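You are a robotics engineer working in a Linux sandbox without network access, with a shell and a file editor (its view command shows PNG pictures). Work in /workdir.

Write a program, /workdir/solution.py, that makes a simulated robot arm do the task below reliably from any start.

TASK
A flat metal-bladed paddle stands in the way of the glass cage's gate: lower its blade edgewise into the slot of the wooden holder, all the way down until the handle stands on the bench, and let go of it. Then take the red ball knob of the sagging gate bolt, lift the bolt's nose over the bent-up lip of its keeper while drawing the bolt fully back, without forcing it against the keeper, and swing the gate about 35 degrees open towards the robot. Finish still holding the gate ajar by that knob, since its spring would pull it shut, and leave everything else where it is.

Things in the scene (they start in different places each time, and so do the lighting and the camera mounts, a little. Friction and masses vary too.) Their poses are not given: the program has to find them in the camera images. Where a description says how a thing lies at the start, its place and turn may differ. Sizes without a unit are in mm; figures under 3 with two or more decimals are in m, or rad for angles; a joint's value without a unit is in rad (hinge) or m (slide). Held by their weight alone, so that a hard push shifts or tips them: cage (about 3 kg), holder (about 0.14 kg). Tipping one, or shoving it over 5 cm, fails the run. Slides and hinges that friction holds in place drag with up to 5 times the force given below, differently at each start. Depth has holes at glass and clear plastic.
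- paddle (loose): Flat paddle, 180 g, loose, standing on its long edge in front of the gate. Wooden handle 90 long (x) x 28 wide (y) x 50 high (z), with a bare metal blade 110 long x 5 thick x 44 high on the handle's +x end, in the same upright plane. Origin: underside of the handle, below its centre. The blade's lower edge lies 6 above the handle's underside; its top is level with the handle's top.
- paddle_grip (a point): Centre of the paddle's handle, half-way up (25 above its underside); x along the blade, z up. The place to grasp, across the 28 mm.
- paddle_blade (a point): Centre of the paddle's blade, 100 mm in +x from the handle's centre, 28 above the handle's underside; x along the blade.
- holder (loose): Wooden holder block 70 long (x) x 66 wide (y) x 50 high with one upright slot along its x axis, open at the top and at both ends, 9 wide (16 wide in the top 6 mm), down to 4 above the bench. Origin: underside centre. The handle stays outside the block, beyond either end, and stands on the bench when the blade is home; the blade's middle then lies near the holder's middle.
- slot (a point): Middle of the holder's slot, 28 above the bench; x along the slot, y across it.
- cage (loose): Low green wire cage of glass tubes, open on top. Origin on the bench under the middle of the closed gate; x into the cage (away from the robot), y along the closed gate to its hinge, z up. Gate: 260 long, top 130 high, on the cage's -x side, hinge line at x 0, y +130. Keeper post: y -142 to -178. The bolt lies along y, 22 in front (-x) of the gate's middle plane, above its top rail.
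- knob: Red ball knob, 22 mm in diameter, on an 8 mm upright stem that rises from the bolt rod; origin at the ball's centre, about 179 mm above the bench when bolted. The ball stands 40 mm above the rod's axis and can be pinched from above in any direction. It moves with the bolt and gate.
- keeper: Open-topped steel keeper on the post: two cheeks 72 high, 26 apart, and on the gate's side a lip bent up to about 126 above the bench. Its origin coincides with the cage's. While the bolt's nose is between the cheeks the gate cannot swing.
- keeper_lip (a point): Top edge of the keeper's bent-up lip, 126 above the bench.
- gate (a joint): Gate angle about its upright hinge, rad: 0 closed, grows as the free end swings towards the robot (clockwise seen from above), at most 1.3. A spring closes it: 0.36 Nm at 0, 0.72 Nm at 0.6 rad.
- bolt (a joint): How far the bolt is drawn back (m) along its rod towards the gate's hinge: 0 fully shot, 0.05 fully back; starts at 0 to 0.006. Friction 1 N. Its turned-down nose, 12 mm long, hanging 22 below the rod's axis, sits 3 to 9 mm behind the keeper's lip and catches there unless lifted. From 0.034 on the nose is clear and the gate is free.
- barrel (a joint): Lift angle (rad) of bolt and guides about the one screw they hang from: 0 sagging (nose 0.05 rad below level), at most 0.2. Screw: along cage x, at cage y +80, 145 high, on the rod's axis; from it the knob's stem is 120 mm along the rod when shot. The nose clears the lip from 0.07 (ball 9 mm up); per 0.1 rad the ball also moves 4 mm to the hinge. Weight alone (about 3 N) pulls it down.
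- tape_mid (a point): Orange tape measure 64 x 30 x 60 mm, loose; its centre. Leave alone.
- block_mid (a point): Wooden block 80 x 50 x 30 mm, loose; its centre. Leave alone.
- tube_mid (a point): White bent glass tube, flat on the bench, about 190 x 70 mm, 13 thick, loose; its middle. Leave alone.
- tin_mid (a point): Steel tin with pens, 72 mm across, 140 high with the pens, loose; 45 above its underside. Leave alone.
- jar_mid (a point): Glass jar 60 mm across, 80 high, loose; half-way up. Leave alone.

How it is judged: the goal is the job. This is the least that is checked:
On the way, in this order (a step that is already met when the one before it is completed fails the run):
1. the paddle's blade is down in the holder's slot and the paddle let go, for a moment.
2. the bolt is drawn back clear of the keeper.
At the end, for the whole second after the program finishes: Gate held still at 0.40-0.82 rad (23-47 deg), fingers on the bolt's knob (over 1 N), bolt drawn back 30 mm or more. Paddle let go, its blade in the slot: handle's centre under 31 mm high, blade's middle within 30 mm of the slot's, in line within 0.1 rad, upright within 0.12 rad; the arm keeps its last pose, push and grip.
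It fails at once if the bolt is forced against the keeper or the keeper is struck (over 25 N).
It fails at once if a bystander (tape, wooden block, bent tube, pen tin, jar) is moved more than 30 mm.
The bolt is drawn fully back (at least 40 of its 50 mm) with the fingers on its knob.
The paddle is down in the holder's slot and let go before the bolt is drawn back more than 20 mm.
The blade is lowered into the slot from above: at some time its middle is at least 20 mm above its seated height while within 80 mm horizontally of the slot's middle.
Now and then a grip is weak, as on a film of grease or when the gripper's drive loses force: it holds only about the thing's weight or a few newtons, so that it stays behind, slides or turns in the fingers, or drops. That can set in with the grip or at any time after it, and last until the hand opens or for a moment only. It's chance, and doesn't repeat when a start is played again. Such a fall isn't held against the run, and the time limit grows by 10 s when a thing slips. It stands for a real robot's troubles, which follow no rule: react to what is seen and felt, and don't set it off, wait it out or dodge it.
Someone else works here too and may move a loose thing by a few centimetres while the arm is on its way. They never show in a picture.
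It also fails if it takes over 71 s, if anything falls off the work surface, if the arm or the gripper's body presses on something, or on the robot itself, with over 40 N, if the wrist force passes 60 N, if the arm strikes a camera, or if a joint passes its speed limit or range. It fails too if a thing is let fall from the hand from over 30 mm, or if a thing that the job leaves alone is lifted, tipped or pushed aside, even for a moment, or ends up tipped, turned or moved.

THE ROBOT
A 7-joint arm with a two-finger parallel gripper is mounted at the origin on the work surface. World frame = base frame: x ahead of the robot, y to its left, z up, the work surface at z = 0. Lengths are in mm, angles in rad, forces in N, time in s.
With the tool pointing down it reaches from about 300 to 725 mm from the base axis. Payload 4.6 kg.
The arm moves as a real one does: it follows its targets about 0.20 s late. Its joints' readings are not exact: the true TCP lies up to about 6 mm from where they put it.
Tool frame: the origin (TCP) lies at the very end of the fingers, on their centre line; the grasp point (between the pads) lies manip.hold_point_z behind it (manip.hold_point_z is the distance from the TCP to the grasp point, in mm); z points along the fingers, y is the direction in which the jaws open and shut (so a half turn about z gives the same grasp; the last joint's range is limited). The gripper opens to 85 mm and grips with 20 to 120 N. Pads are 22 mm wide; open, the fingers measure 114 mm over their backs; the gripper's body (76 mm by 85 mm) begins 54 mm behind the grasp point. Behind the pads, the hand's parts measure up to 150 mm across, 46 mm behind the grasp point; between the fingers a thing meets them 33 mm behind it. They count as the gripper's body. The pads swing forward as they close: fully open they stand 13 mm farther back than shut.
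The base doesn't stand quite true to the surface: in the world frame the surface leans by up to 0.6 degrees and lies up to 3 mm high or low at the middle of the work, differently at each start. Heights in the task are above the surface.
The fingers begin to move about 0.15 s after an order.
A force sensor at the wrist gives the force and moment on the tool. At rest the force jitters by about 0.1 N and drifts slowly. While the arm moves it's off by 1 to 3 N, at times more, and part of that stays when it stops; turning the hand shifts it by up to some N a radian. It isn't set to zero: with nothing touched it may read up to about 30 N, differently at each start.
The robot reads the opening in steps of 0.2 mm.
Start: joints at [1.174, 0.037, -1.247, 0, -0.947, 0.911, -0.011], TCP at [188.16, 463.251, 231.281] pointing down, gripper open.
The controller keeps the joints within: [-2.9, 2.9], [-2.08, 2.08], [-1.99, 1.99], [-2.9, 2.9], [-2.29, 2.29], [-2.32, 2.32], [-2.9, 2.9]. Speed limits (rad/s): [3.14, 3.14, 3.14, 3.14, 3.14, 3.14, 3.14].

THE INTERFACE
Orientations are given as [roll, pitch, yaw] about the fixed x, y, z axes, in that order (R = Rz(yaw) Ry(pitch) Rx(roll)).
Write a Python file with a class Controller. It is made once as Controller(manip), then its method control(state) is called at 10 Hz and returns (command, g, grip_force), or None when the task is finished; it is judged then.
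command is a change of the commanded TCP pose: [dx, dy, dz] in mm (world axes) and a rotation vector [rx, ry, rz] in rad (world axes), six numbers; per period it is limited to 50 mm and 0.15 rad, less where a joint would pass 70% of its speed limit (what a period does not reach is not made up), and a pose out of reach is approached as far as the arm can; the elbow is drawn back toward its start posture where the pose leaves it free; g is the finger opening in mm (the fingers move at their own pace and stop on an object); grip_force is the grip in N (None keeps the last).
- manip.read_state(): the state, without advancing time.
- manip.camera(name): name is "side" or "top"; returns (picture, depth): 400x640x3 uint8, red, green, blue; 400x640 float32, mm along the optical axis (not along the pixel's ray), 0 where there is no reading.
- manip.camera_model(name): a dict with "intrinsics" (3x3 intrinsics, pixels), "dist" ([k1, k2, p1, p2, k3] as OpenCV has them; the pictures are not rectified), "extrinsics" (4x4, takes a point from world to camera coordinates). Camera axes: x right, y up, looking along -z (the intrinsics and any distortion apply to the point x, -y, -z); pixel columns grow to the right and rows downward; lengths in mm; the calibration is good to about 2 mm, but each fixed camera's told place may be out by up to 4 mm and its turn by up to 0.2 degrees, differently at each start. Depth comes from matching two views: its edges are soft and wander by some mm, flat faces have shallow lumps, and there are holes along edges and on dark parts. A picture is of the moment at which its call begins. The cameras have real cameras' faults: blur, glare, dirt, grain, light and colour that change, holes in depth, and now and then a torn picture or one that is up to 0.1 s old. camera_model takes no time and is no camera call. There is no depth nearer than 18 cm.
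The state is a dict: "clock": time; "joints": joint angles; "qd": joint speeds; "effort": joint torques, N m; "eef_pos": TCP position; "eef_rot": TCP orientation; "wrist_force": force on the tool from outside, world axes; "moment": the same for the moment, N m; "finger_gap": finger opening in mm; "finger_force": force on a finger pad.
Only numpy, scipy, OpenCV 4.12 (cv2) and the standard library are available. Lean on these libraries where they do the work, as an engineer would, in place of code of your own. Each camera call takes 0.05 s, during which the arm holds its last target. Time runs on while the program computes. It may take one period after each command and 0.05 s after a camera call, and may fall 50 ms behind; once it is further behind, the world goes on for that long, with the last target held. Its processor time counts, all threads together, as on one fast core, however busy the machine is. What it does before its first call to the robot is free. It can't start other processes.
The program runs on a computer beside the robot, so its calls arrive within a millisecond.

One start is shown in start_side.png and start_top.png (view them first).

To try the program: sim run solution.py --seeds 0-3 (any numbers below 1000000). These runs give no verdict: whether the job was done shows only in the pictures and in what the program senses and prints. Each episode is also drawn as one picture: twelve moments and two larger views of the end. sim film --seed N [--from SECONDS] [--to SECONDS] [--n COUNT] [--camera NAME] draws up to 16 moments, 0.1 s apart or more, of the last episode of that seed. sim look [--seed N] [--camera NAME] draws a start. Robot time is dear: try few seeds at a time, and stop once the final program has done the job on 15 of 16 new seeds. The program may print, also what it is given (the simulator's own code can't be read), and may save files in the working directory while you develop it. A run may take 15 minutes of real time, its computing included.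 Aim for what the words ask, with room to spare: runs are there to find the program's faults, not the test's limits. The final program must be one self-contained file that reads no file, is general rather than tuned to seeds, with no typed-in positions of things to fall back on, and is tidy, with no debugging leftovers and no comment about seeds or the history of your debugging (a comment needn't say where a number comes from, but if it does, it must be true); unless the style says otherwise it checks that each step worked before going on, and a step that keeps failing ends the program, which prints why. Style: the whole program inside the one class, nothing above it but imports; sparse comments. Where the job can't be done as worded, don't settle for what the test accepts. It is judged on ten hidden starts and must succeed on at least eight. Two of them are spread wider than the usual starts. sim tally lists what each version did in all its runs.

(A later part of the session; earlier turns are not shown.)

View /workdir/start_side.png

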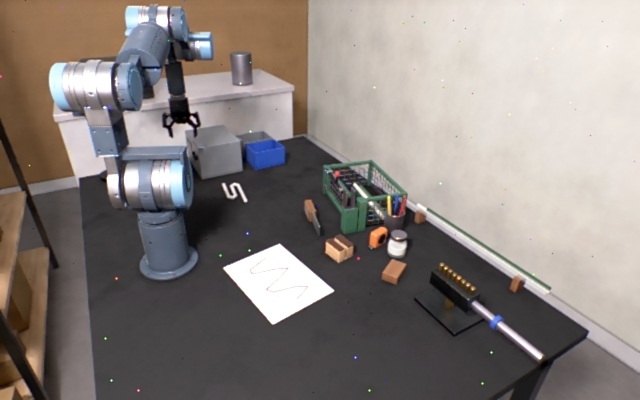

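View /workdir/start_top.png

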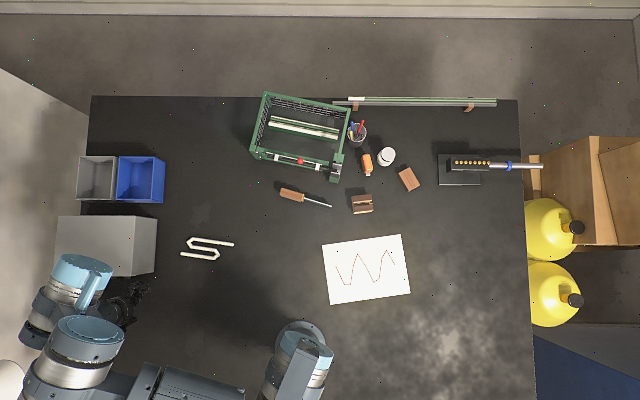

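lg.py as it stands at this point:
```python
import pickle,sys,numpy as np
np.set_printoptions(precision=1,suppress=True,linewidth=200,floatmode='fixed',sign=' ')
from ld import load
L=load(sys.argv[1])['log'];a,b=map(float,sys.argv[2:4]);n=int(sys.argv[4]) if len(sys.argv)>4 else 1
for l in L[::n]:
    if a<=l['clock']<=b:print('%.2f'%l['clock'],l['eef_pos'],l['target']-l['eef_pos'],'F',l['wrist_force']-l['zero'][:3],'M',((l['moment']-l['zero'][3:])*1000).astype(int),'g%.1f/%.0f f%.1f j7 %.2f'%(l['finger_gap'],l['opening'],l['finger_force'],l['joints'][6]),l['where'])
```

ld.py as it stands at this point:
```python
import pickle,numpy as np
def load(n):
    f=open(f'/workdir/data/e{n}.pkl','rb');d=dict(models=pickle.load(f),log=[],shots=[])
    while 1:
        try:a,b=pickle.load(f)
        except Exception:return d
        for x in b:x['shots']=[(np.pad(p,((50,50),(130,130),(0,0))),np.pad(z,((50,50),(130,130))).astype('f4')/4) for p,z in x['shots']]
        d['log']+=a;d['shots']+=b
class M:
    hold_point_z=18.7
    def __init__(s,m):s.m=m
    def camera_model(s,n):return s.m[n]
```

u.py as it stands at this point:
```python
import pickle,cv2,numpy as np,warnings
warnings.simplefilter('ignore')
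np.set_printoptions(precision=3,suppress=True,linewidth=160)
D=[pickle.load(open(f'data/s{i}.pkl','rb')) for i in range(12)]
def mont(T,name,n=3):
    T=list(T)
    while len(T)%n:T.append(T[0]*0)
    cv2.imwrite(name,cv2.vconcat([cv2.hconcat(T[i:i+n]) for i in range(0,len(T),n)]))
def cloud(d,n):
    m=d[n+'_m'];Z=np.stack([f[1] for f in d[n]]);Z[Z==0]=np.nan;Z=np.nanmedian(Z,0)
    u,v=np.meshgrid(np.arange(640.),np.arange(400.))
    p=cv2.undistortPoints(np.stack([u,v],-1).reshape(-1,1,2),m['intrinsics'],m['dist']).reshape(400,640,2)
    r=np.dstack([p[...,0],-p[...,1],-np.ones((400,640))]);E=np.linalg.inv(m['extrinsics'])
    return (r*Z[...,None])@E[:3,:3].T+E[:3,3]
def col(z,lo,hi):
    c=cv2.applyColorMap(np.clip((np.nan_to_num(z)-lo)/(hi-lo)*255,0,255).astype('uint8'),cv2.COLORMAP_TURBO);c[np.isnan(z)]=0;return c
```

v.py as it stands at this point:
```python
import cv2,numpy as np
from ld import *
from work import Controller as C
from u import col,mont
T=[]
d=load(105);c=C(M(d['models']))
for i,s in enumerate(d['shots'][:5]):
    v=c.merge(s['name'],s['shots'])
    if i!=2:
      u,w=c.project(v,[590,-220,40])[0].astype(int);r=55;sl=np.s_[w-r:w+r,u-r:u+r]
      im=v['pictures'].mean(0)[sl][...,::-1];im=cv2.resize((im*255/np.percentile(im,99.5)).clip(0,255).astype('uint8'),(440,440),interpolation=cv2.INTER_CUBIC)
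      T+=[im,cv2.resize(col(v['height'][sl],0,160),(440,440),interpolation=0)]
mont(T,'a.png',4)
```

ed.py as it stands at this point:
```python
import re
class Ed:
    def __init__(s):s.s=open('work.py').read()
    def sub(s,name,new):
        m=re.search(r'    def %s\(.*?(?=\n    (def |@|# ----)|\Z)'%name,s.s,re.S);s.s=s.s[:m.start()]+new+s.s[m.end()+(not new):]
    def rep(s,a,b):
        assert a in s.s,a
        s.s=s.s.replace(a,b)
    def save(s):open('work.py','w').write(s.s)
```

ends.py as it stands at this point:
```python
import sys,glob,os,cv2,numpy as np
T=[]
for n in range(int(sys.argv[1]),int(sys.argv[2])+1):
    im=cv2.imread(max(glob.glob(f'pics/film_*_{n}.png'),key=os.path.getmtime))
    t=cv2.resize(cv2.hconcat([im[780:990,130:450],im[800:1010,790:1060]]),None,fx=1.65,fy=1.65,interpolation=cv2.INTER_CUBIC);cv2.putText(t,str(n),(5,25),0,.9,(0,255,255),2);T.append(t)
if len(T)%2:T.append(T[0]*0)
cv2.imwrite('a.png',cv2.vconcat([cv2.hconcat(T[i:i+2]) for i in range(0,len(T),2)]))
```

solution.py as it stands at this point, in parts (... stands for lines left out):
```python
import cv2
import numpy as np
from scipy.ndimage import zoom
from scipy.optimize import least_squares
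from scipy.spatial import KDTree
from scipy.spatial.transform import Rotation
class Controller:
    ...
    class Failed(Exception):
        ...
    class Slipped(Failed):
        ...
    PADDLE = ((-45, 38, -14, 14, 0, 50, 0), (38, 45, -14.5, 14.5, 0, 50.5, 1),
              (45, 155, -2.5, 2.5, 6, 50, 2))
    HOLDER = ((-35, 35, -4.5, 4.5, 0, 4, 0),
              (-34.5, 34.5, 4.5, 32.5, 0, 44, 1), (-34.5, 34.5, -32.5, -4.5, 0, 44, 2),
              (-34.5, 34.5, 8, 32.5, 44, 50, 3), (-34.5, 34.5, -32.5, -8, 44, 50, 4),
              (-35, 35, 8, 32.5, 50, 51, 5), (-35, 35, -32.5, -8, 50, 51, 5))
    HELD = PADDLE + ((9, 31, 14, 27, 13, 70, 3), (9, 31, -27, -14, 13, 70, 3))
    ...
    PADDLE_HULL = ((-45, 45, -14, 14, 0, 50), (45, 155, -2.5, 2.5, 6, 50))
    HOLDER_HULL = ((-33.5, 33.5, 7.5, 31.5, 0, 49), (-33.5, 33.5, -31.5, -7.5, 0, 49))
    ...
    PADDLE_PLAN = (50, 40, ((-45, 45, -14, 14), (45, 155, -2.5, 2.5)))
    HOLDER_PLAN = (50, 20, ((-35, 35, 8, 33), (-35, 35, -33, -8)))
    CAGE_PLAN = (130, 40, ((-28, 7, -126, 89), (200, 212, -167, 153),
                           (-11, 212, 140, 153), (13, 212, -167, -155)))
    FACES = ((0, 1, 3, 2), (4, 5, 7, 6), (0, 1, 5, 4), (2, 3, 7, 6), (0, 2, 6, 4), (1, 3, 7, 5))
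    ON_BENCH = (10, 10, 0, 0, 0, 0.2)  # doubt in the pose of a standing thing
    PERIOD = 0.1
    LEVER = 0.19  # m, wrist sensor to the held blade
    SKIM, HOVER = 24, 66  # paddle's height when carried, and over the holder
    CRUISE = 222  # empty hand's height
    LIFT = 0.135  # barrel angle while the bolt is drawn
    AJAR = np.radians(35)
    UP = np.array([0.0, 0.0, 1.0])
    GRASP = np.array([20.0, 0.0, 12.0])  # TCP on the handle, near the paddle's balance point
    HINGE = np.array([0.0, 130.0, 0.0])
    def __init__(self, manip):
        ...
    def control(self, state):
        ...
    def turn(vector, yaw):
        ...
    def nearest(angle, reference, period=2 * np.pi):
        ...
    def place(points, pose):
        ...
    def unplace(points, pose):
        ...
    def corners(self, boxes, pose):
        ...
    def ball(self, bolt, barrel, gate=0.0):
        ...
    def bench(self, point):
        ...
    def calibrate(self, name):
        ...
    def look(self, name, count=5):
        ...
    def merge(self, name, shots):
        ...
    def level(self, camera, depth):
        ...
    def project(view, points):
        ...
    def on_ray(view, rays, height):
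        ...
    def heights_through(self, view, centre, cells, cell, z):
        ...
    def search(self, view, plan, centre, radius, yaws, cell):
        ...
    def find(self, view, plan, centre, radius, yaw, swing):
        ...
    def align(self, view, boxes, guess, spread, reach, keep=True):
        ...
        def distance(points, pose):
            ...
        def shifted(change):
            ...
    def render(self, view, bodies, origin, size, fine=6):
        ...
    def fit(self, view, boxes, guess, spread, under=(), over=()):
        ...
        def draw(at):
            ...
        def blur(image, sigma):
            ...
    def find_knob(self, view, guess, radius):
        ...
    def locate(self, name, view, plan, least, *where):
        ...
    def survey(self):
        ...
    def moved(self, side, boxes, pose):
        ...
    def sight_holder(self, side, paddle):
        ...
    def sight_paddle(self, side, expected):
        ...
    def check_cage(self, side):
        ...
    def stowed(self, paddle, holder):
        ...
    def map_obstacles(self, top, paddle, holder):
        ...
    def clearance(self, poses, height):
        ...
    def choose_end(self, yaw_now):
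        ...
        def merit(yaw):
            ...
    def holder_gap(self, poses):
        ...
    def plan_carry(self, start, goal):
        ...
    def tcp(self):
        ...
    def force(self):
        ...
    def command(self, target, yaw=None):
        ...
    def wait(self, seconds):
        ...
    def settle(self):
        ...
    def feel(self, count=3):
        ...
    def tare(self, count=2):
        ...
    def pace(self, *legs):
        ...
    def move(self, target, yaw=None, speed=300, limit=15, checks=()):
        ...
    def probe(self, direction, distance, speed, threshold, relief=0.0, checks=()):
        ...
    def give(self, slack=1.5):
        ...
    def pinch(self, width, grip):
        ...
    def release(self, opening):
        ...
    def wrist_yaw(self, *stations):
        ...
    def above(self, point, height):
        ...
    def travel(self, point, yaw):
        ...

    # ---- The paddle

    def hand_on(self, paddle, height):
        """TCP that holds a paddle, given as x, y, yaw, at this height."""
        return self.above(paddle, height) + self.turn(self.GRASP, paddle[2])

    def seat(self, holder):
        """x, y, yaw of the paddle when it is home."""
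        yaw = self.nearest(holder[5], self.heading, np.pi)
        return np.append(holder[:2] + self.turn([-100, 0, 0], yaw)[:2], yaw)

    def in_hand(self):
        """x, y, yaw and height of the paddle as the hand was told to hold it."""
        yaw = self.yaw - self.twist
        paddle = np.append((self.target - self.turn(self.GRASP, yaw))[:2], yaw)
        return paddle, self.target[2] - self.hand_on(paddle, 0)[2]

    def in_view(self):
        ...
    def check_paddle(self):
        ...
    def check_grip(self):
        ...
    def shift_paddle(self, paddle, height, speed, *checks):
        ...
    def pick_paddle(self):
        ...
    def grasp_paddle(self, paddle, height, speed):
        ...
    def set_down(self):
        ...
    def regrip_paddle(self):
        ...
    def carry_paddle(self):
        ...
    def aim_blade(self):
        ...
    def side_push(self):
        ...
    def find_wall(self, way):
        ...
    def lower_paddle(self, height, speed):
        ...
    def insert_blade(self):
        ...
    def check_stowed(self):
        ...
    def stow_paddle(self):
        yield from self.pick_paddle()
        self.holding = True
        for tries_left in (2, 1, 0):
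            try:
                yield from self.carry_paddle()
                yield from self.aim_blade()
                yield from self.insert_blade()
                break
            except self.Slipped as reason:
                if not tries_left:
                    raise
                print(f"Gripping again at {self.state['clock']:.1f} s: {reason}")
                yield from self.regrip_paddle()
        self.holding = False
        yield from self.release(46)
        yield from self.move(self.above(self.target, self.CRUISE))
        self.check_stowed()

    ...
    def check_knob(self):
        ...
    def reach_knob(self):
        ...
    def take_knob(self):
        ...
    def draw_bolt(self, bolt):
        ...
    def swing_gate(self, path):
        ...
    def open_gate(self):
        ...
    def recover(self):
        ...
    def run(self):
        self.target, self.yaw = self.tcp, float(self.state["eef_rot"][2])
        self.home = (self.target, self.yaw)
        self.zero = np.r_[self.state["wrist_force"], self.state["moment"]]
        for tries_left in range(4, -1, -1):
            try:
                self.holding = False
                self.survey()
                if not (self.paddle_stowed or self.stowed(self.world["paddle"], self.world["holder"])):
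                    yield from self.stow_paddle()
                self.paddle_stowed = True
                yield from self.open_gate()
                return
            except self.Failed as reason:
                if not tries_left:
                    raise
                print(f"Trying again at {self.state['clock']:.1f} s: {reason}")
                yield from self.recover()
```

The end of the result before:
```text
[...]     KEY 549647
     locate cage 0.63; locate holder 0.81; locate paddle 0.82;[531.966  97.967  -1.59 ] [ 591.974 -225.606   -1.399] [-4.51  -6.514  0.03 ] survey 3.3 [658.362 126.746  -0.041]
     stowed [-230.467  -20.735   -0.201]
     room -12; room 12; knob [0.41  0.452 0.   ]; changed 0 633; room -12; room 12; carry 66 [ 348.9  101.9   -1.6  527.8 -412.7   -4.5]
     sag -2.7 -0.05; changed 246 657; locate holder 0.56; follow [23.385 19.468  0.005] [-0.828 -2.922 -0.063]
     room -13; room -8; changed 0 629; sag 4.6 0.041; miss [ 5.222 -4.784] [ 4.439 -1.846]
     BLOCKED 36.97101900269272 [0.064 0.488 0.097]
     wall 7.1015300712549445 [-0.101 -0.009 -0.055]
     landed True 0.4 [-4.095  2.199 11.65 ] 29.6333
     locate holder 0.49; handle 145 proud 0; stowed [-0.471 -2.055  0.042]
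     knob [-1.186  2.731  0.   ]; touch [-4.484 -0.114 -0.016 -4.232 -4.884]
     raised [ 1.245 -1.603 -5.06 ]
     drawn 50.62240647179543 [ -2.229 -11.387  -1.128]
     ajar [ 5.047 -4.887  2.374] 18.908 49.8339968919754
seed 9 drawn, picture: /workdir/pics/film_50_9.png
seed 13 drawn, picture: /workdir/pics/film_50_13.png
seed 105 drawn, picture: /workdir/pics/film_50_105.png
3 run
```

```bash
cd /workdir; python3 lg.py 105 26.4 31 3 | cut -c1-140; cat > v.py <<'E'
import cv2,numpy as np
from ld import *
from work import Controller as C
from u import col,mont
d=load(105);c=C(M(d['models']));T=[]
for s in (d['shots'][0],d['shots'][-1]):
    v=c.merge(s['name'],s['shots']);u,w=c.project(v,[620,-220,40])[0].astype(int);r=65;sl=np.s_[w-r:w+r,u-r:u+r]
    im=v['pictures'].mean(0)[sl][...,::-1];T.append(cv2.resize(im.astype('uint8'),(620,620),interpolation=cv2.INTER_CUBIC))
mont(T+[cv2.multiply(cv2.absdiff(*T),(3,3,3,0))],'a.png',3)
E
python3 v.py
```

View /workdir/a.png

```text
26.63 [ 624.5 -292.7   42.6] [-0.1 -0.2 -3.7] F [ 0.0  0.2  0.4] M [ 12   3  12] g27.2/0 f68.6 j7 0.94 stow_paddle/insert_blade/lower_paddle
26.93 [ 624.5 -292.7   38.9] [-0.1 -0.2 -4.0] F [-0.2  0.0 -0.0] M [ 8  7 -6] g27.2/0 f68.6 j7 0.94 stow_paddle/insert_blade/lower_paddle/pr
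27.23 [ 624.5 -292.7   34.9] [-0.1 -0.2 -4.0] F [-0.2  0.1 -0.0] M [ 6 12 -1] g27.2/0 f68.6 j7 0.94 stow_paddle/insert_blade/lower_paddle/pr
27.53 [ 624.5 -292.7   30.9] [-0.1 -0.2 -4.0] F [-0.2 -0.2  0.5] M [-4 11  2] g27.2/0 f68.6 j7 0.94 stow_paddle/insert_blade/lower_paddle/pr
27.83 [ 624.5 -292.7   26.9] [-0.1 -0.2 -4.0] F [-0.4 -0.1  0.5] M [-2 -3 -4] g27.2/0 f68.6 j7 0.94 stow_paddle/insert_blade/lower_paddle/pr
28.13 [ 624.5 -292.7   22.9] [-0.1 -0.2 -4.0] F [-0.3  0.0 -0.1] M [-1  1  3] g27.2/0 f68.6 j7 0.94 stow_paddle/insert_blade/lower_paddle/pr
28.43 [ 624.5 -292.7   18.9] [-0.1 -0.2 -2.4] F [ 0.0 -0.0  0.2] M [ 11   0   6] g27.2/0 f68.6 j7 0.94 stow_paddle/insert_blade/lower_paddle
28.73 [ 624.5 -292.7   16.7] [-0.1 -0.2 -1.7] F [-0.3  0.1  0.4] M [-2  1  5] g27.2/0 f68.6 j7 0.94 stow_paddle/insert_blade/lower_paddle/pr
29.03 [ 624.5 -292.7   15.2] [-0.1 -0.2 -1.7] F [-0.1 -0.1  0.3] M [ 8  2  2] g27.2/0 f68.6 j7 0.94 stow_paddle/insert_blade/lower_paddle/pr
29.33 [ 624.5 -292.7   13.7] [-0.1 -0.2 -1.7] F [-0.3  0.0 -0.0] M [11  4 -2] g27.2/0 f68.6 j7 0.94 stow_paddle/insert_blade/lower_paddle/pr
29.63 [ 624.6 -292.7   13.0] [-0.2 -0.2  0.3] F [-4.1  2.2 11.7] M [317 896 -39] g27.2/46 f70.1 j7 0.94 stow_paddle/release/wait
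29.93 [ 624.6 -292.7   13.0] [-0.2 -0.2  0.4] F [-1.2 -0.0  2.2] M [ 31 106  -2] g45.6/46 f0.0 j7 0.94 stow_paddle/release/wait
30.23 [ 624.4 -292.6   13.1] [-0.0 -0.3 18.1] F [-1.3 -0.1  1.8] M [  30  108    3] g46.0/46 f0.0 j7 0.94 stow_paddle/move
30.53 [ 624.7 -292.8   37.2] [-0.3 -0.1 65.8] F [-0.3 -0.3  1.3] M [27 -3 -5] g46.0/46 f0.0 j7 0.94 stow_paddle/move
30.83 [ 625.5 -293.2  108.6] [-1.1  0.3 78.1] F [-0.2 -0.5  2.7] M [ 18   6  13] g46.0/46 f0.0 j7 0.94 stow_paddle/move
```

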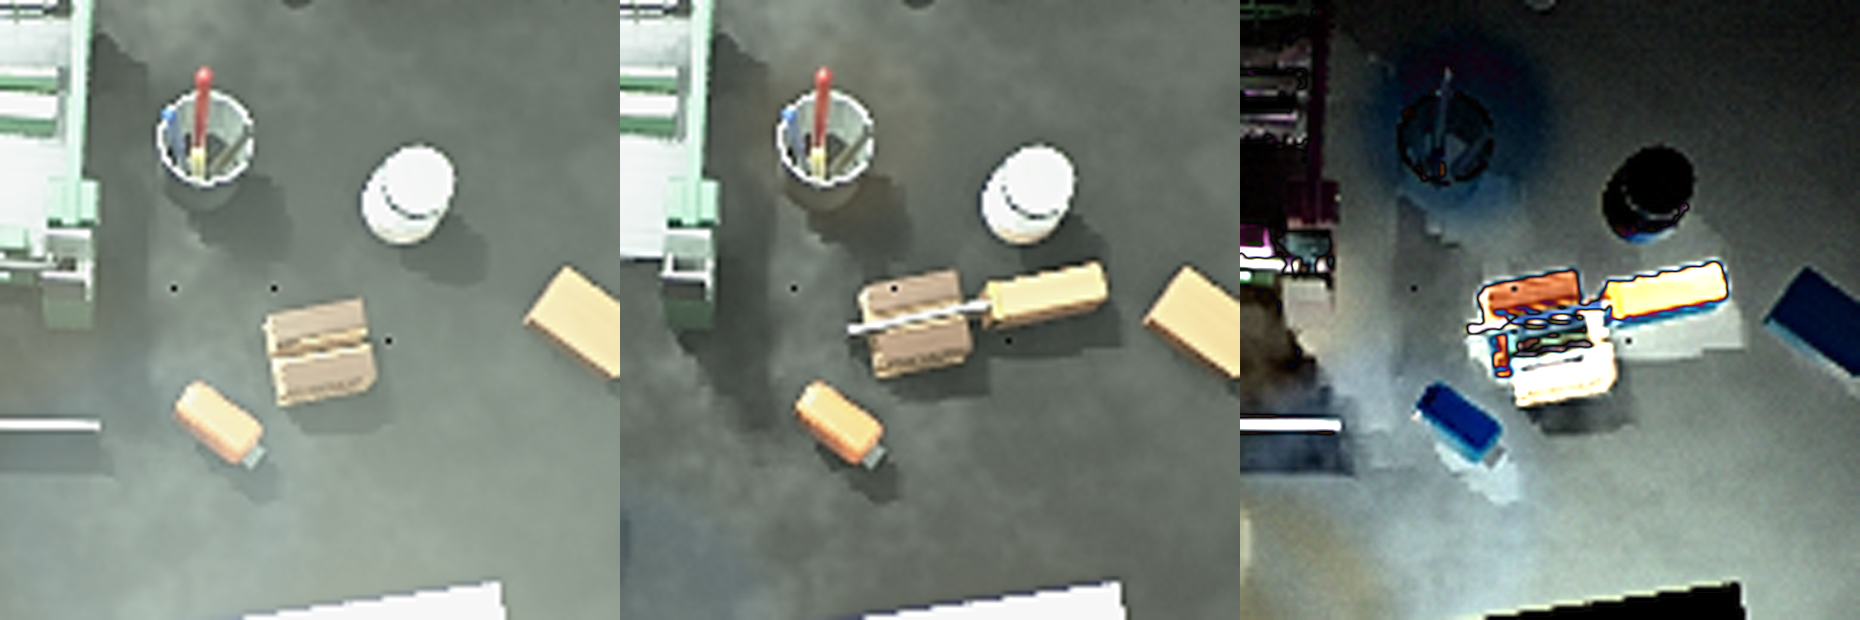

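```bash
cd /workdir; python3 - <<'E'
from ed import Ed
e=Ed()
e.sub('seat','''    def seat(self, holder):
        """x, y, yaw of the paddle when it is home, a little along the slot if room is tight."""
        yaw = self.nearest(holder[5], self.heading, np.pi)
        offsets = self.turn([(-back, 0, yaw) for back in (100, 92, 112)], yaw)
        room = self.clearance(offsets + [*self.world["holder"][:2], 0], 0)
        return offsets[np.argmax(room.clip(max=6) - [0, 1, 1])] + [*holder[:2], 0]
''')
e.rep('''        self.holding = False
        yield from self.release(46)''','''        self.holding = False
        yield from self.release(37)''')
e.save()
E
grep -v '#[DW] ' work.py > solution.py; awk 'length>112' solution.py; sim run solution.py --seeds 200-207 | grep -v drawn; python3 ends.py 200 207
```

View /workdir/a.png

```text
seed 200: ran (43.38 s, 0.72 s of it while the program computed)
  peaks (forces smoothed over 0.04 s; joint_speed as a share of its limit): {'wrist_N': 18.64, 'joint_speed': 0.28}
seed 201: ran (43.97 s, 0.72 s of it while the program computed)
  peaks (forces smoothed over 0.04 s; joint_speed as a share of its limit): {'wrist_N': 21.18, 'joint_speed': 0.34}
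seed 202: ran (44.13 s, 0.68 s of it while the program computed)
  peaks (forces smoothed over 0.04 s; joint_speed as a share of its limit): {'wrist_N': 22.01, 'joint_speed': 0.31}
seed 203: ran (42.63 s, 0.82 s of it while the program computed)
  peaks (forces smoothed over 0.04 s; joint_speed as a share of its limit): {'wrist_N': 21.11, 'joint_speed': 0.41}; upsets: ['holder was moved 23 mm at 10.4 s']
seed 204: ran (44.57 s, 0.52 s of it while the program computed)
  peaks (forces smoothed over 0.04 s; joint_speed as a share of its limit): {'wrist_N': 14.01, 'joint_speed': 0.45}
seed 205: ran (49.87 s, 0.77 s of it while the program computed)
  peaks (forces smoothed over 0.04 s; joint_speed as a share of its limit): {'wrist_N': 19.36, 'joint_speed': 0.34}; upsets: ['holder was moved 21 mm at 11.6 s']
seed 206: ran (45.53 s, 0.93 s of it while the program computed)
  peaks (forces smoothed over 0.04 s; joint_speed as a share of its limit): {'wrist_N': 20.12, 'joint_speed': 0.32}; upsets: ['holder was moved 22 mm at 11.7 s']
seed 207: ran (44.76 s, 0.86 s of it while the program computed)
  peaks (forces smoothed over 0.04 s; joint_speed as a share of its limit): {'wrist_N': 16.24, 'joint_speed': 0.35}; upsets: ['holder was moved 16 mm at 10.3 s']
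8 run
```

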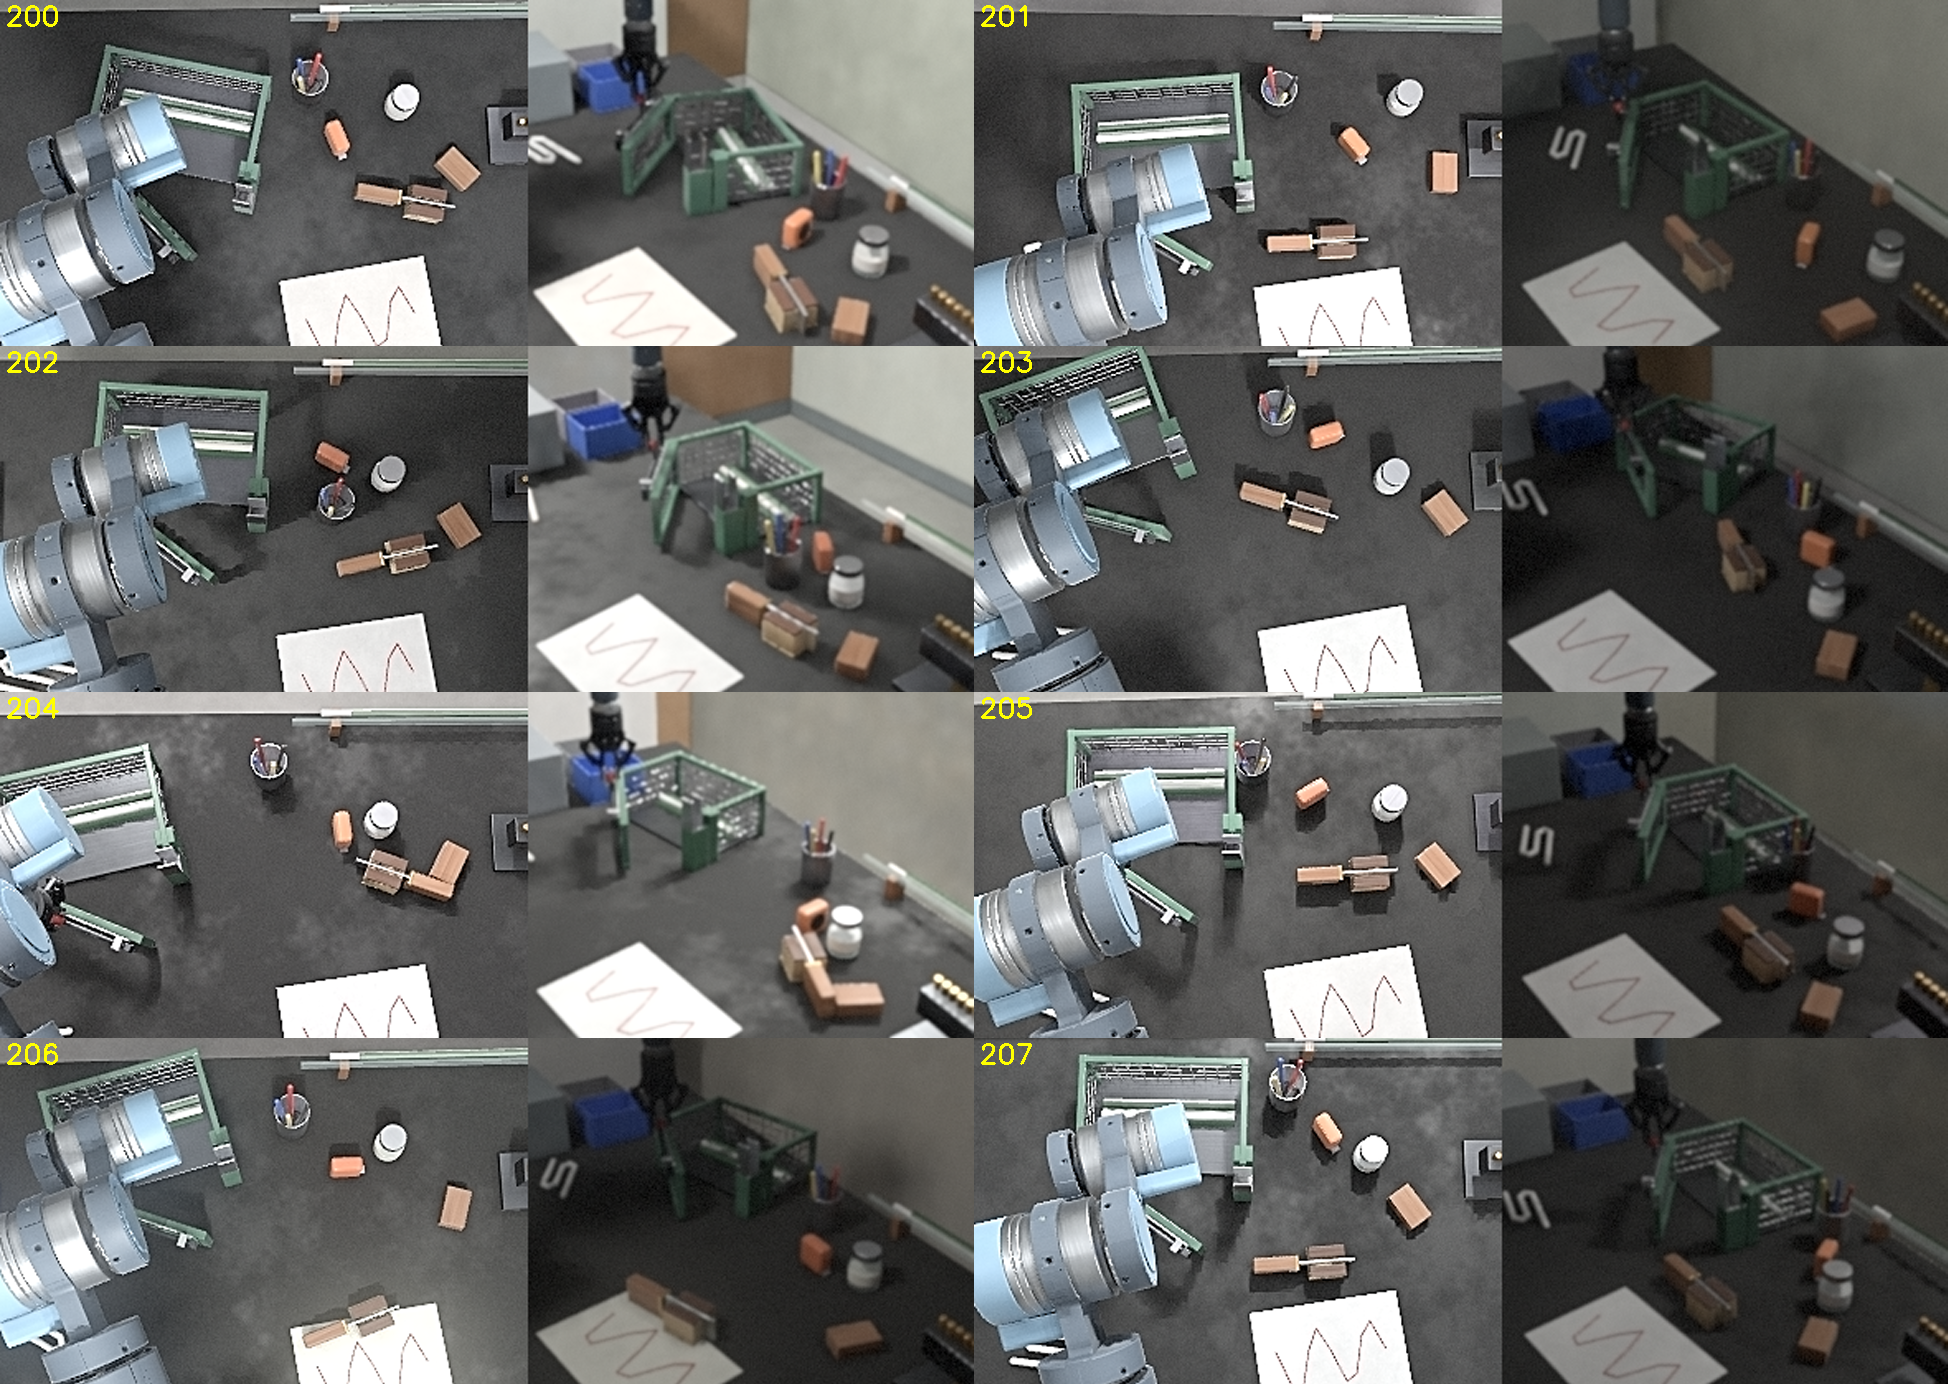

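```bash
cd /workdir; sim film --seed 204 --n 2 --camera top; python3 -c "
import cv2,glob,os
f=max(glob.glob('pics/part*204.png'),key=os.path.getmtime);im=cv2.imread(f);print(im.shape)
w=im.shape[1]//2;h=im.shape[0];T=[cv2.resize(x[int(h*.2):int(h*.6),int(w*.45):int(w*.75)],(640,600),interpolation=cv2.INTER_CUBIC) for x in (im[:,:w],im[:,w:])]
cv2.imwrite('a.png',cv2.hconcat(T+[cv2.multiply(cv2.absdiff(*T),(3,3,3,0))]))"
```

View /workdir/a.png

```text
picture: /workdir/pics/part_2_204.png
(450, 1200, 3)
```

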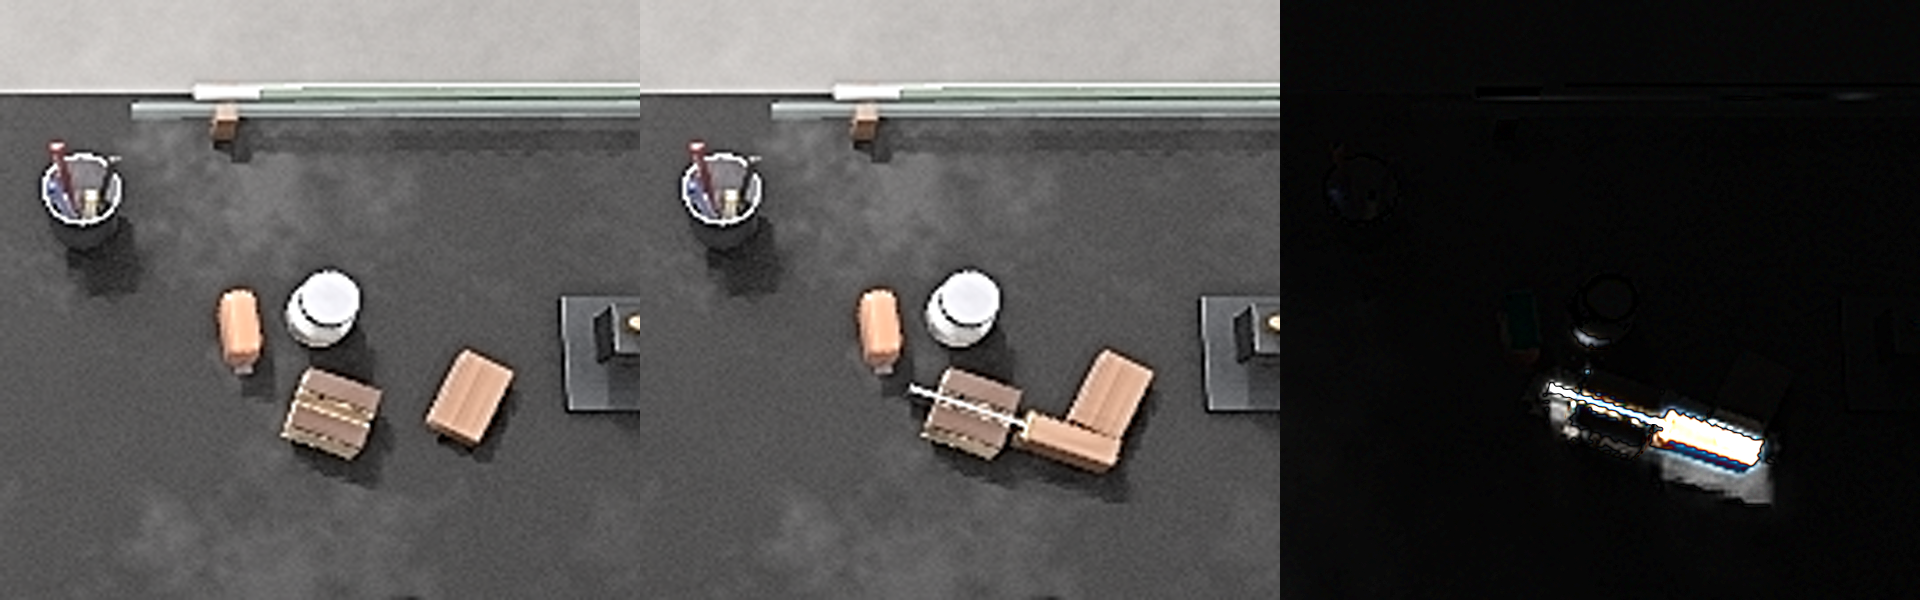

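```bash
cd /workdir; sim run solution.py --seeds 208-215 | grep -v drawn; python3 ends.py 208 215; for s in $(seq 200 215); do sim film --seed $s --n 2 --camera top >/dev/null; done; python3 -c "
import cv2,glob,os
T=[]
for n in range(200,216):
    im=cv2.imread(max(glob.glob(f'pics/part*_{n}.png'),key=os.path.getmtime));a,b=[x[85:315,130:460] for x in (im[:,:600],im[:,600:])]
    t=cv2.resize(cv2.addWeighted(cv2.absdiff(a,b),2.5,a,.2,0),None,fx=1.45,fy=1.45);cv2.putText(t,str(n),(400,25),0,.8,(0,255,255),2);T.append(t)
cv2.imwrite('b.png',cv2.vconcat([cv2.hconcat(T[i:i+4]) for i in range(0,16,4)]))"
```

View /workdir/a.png

View /workdir/b.png

```text
seed 208: ran (44.37 s, 0.72 s of it while the program computed)
  peaks (forces smoothed over 0.04 s; joint_speed as a share of its limit): {'wrist_N': 12.54, 'joint_speed': 0.3}
seed 209: ran (46.85 s, 0.7 s of it while the program computed)
  peaks (forces smoothed over 0.04 s; joint_speed as a share of its limit): {'wrist_N': 27.25, 'joint_speed': 0.28}
  printed:
    Gripping again at 9.3 s: the grip has gone weak
seed 210: ran (47.81 s, 0.91 s of it while the program computed)
  peaks (forces smoothed over 0.04 s; joint_speed as a share of its limit): {'wrist_N': 22.3, 'joint_speed': 0.35}; upsets: ['holder was moved 23 mm at 12.4 s']
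seed 211: ran (43.78 s, 0.88 s of it while the program computed)
  peaks (forces smoothed over 0.04 s; joint_speed as a share of its limit): {'wrist_N': 14.61, 'joint_speed': 0.4}; upsets: ['holder was moved 22 mm at 10.4 s']
seed 212: ran (45.51 s, 0.56 s of it while the program computed)
  peaks (forces smoothed over 0.04 s; joint_speed as a share of its limit): {'wrist_N': 15.59, 'joint_speed': 0.41}
seed 213: ran (44.33 s, 0.68 s of it while the program computed)
  peaks (forces smoothed over 0.04 s; joint_speed as a share of its limit): {'wrist_N': 15.56, 'joint_speed': 0.31}
seed 214: ran (46.1 s, 0.9 s of it while the program computed)
  peaks (forces smoothed over 0.04 s; joint_speed as a share of its limit): {'wrist_N': 15.57, 'joint_speed': 0.34}; upsets: ['holder was moved 24 mm at 10.8 s']
seed 215: ran (44.53 s, 0.82 s of it while the program computed)
  peaks (forces smoothed over 0.04 s; joint_speed as a share of its limit): {'wrist_N': 20.96, 'joint_speed': 0.38}; upsets: ['holder was moved 25 mm at 4.2 s']
8 run
```

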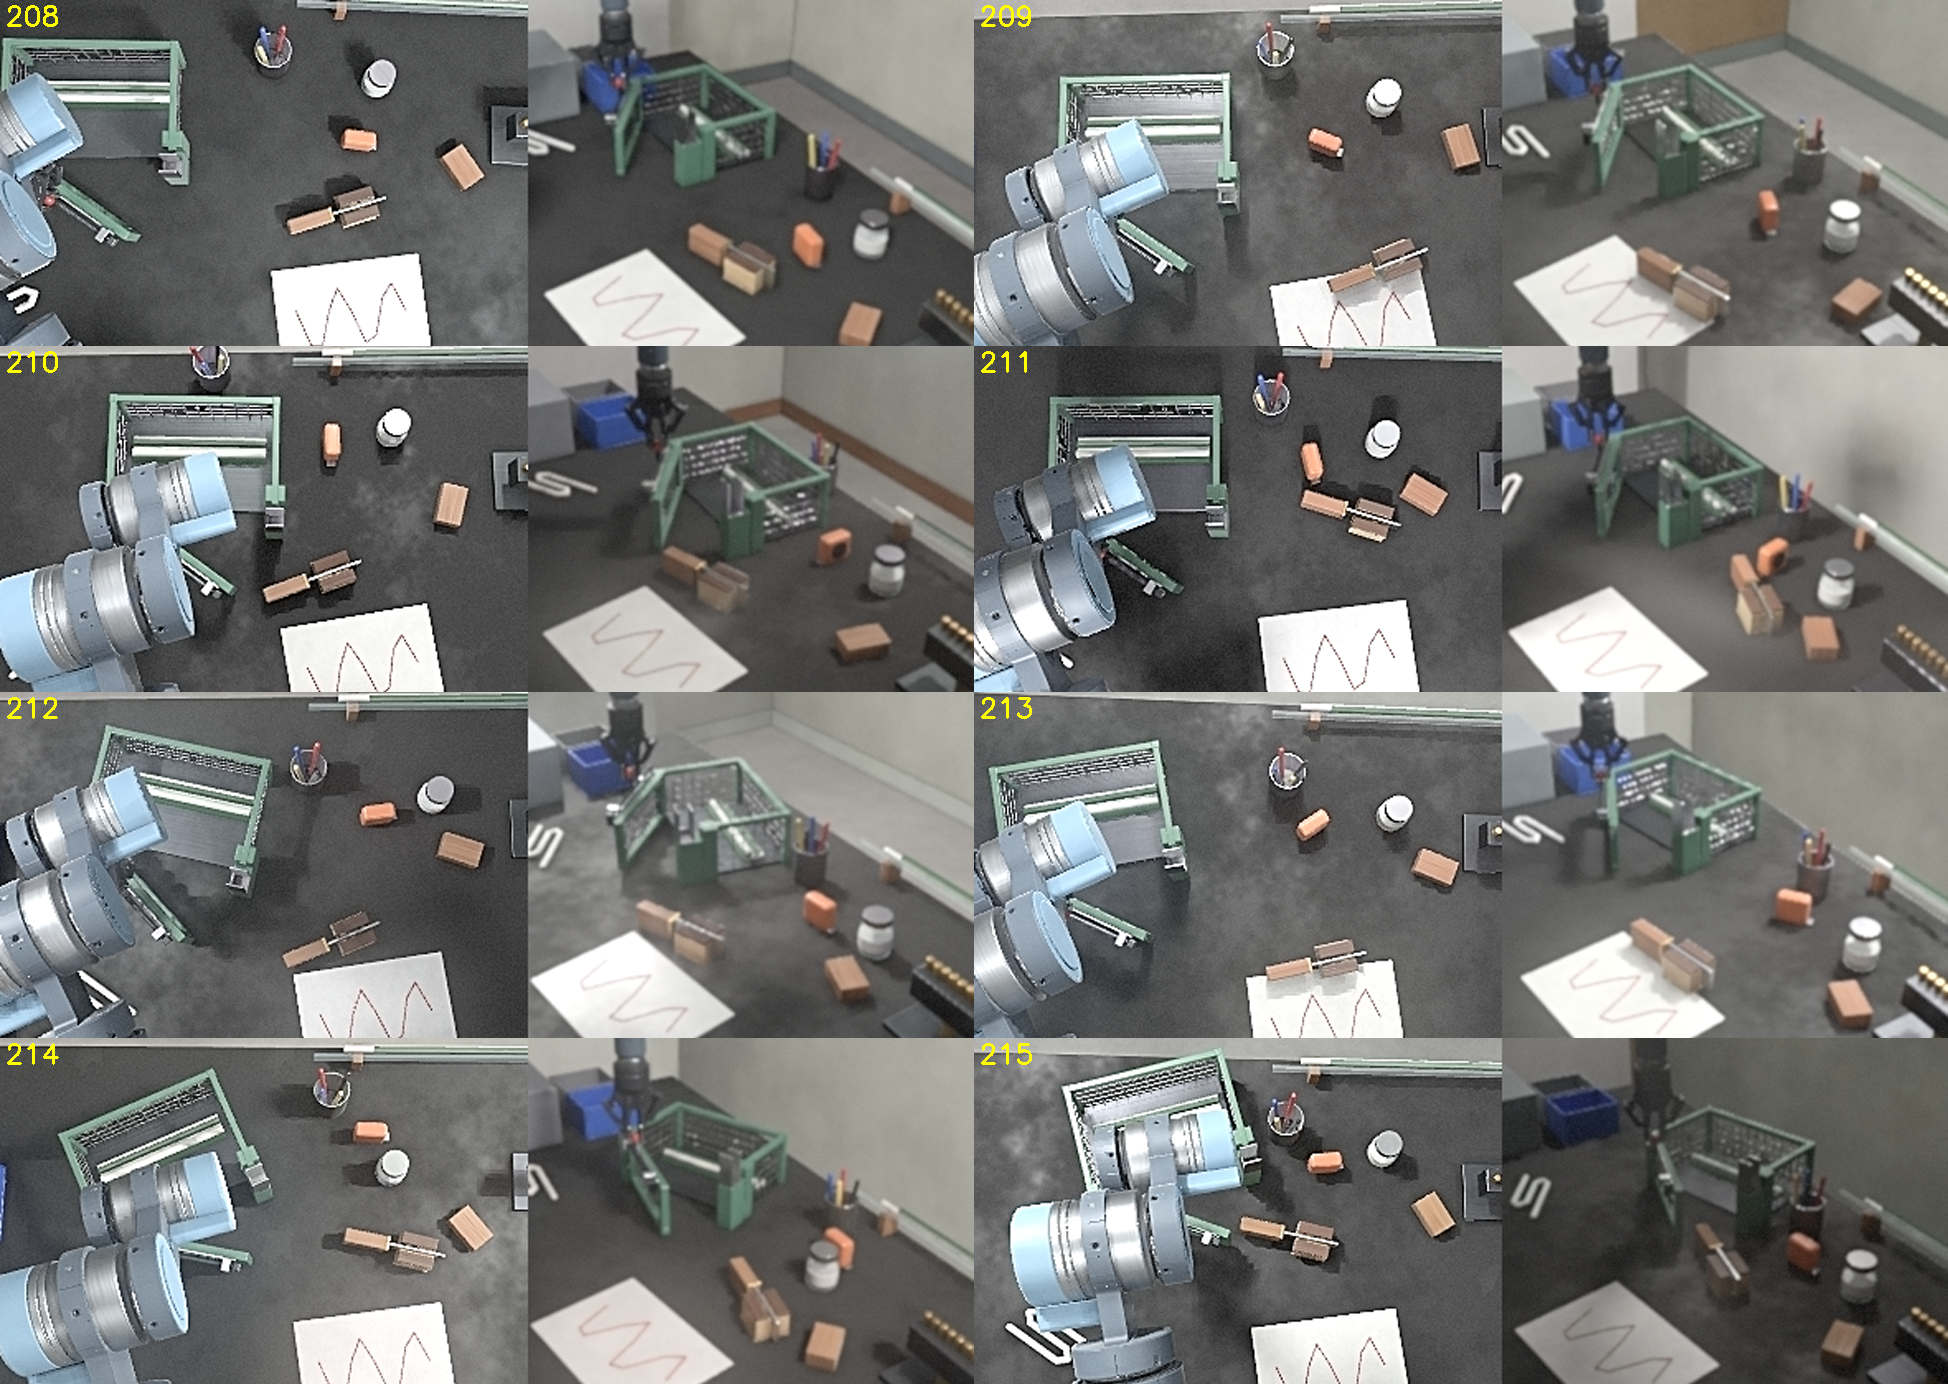

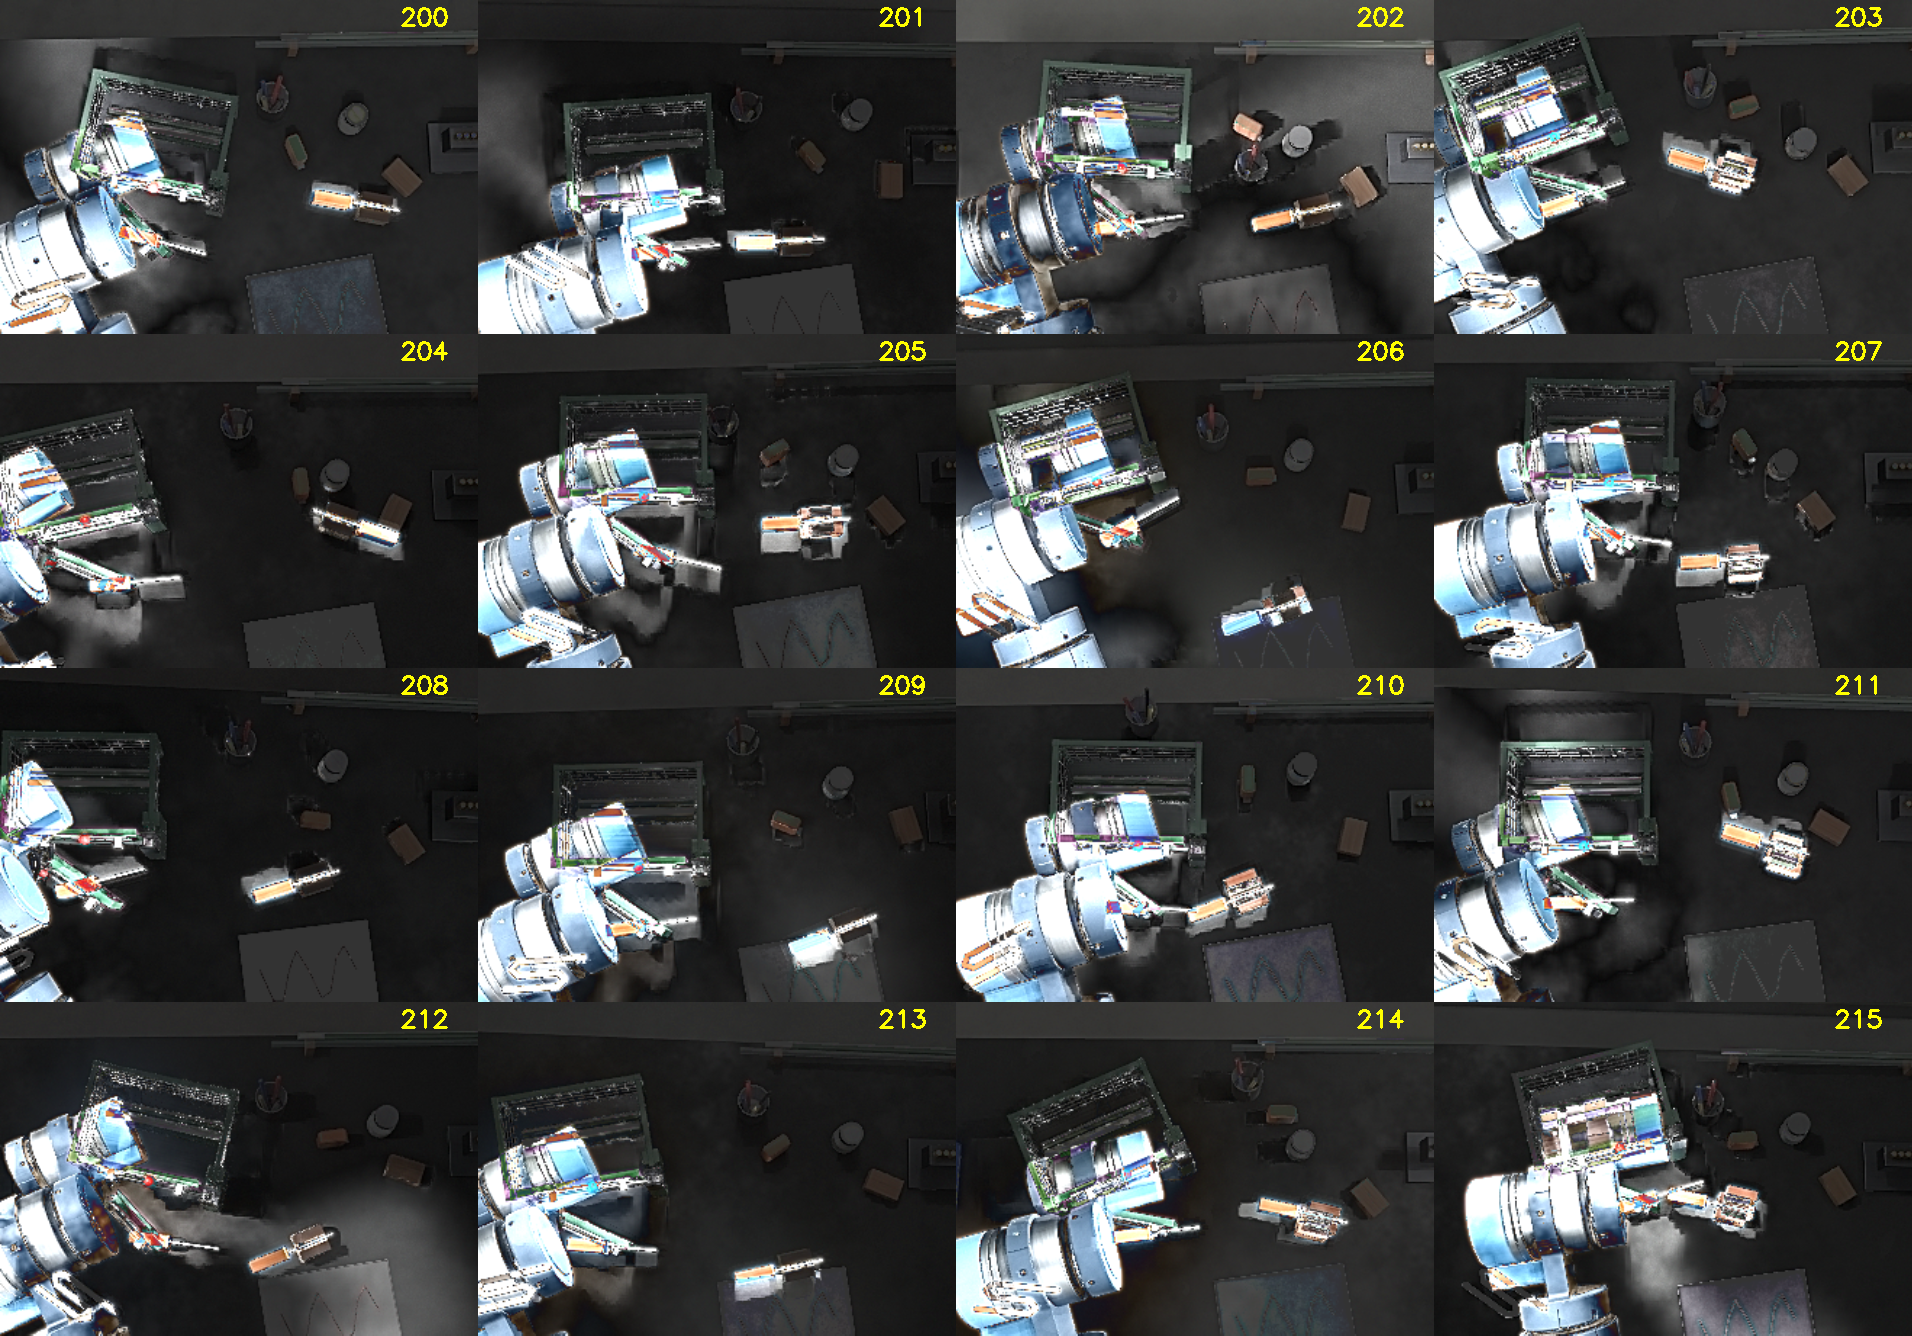

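```bash
cd /workdir; sim tally solution.py; grep -nE "print|open\(|seed|#[DW]|pickle" solution.py; grep -nE "^[^ ]" solution.py; python3 - <<'E'
import re
s=open('solution.py').read()
print([n for n in re.findall(r'def (\w+)',s)+re.findall(r'^    ([A-Z_]+) =',s,re.M) if len(re.findall(r'\b%s\b'%n,s))<2])
E
rm -rf data __pycache__ work1.py dev.py v.py a.png b.png z.png
```

```text
versions 1-1: 12 runs
version 2, dev.py: 1 runs, on seeds 0; peak wrist force 24 N, highest fall 0 mm, largest shift of a thing to be left alone 3 mm
version 3, dev.py: 1 runs, on seeds 0; peak wrist force 17 N, highest fall 0 mm, largest shift of a thing to be left alone 0 mm
version 4, dev.py: 1 runs, on seeds 0; peak wrist force 16 N, highest fall 0 mm, largest shift of a thing to be left alone 0 mm
version 5, dev.py: 4 runs, on seeds 1-4; peak wrist force 80 N, highest fall 12 mm, largest shift of a thing to be left alone 0 mm
version 6, dev.py: 9 runs, on seeds 5-13; peak wrist force 52 N, highest fall 0 mm, largest shift of a thing to be left alone 0 mm
version 7, dev.py: 4 runs, on seeds 4-5,10,12; peak wrist force 45 N, highest fall 45 mm, largest shift of a thing to be left alone 0 mm
version 8, dev.py: 4 runs, on seeds 4-5,10,12; peak wrist force 29 N, highest fall 27 mm, largest shift of a thing to be left alone 0 mm
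version 9, dev.py: 2 runs, on seeds 5-6; peak wrist force 23 N, highest fall 0 mm, largest shift of a thing to be left alone 0 mm
version 10, solution.py: 8 runs, on seeds 100-107; peak wrist force 57 N, highest fall 0 mm, largest shift of a thing to be left alone 0 mm
version 11, dev.py: 1 runs, on seeds 105; peak wrist force 59 N, highest fall 2 mm, largest shift of a thing to be left alone 3 mm
version 12, dev.py: 3 runs, on seeds 9,13,105; peak wrist force 23 N, highest fall 0 mm, largest shift of a thing to be left alone 0 mm
version 13, solution.py as it stands: 16 runs, on seeds 200-215; peak wrist force 27 N, highest fall 0 mm, largest shift of a thing to be left alone 0 mm
66:            print("Stopped:", reason)
791:                print(f"Gripping again at {self.state['clock']:.1f} s: {reason}")
898:                print(f"Gripping again at {self.state['clock']:.1f} s: {reason}")
929:                print(f"Trying again at {self.state['clock']:.1f} s: {reason}")
1:import cv2
2:import numpy as np
3:from scipy.ndimage import zoom
4:from scipy.optimize import least_squares
5:from scipy.spatial import KDTree
6:from scipy.spatial.transform import Rotation
9:class Controller:
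['__init__']
```

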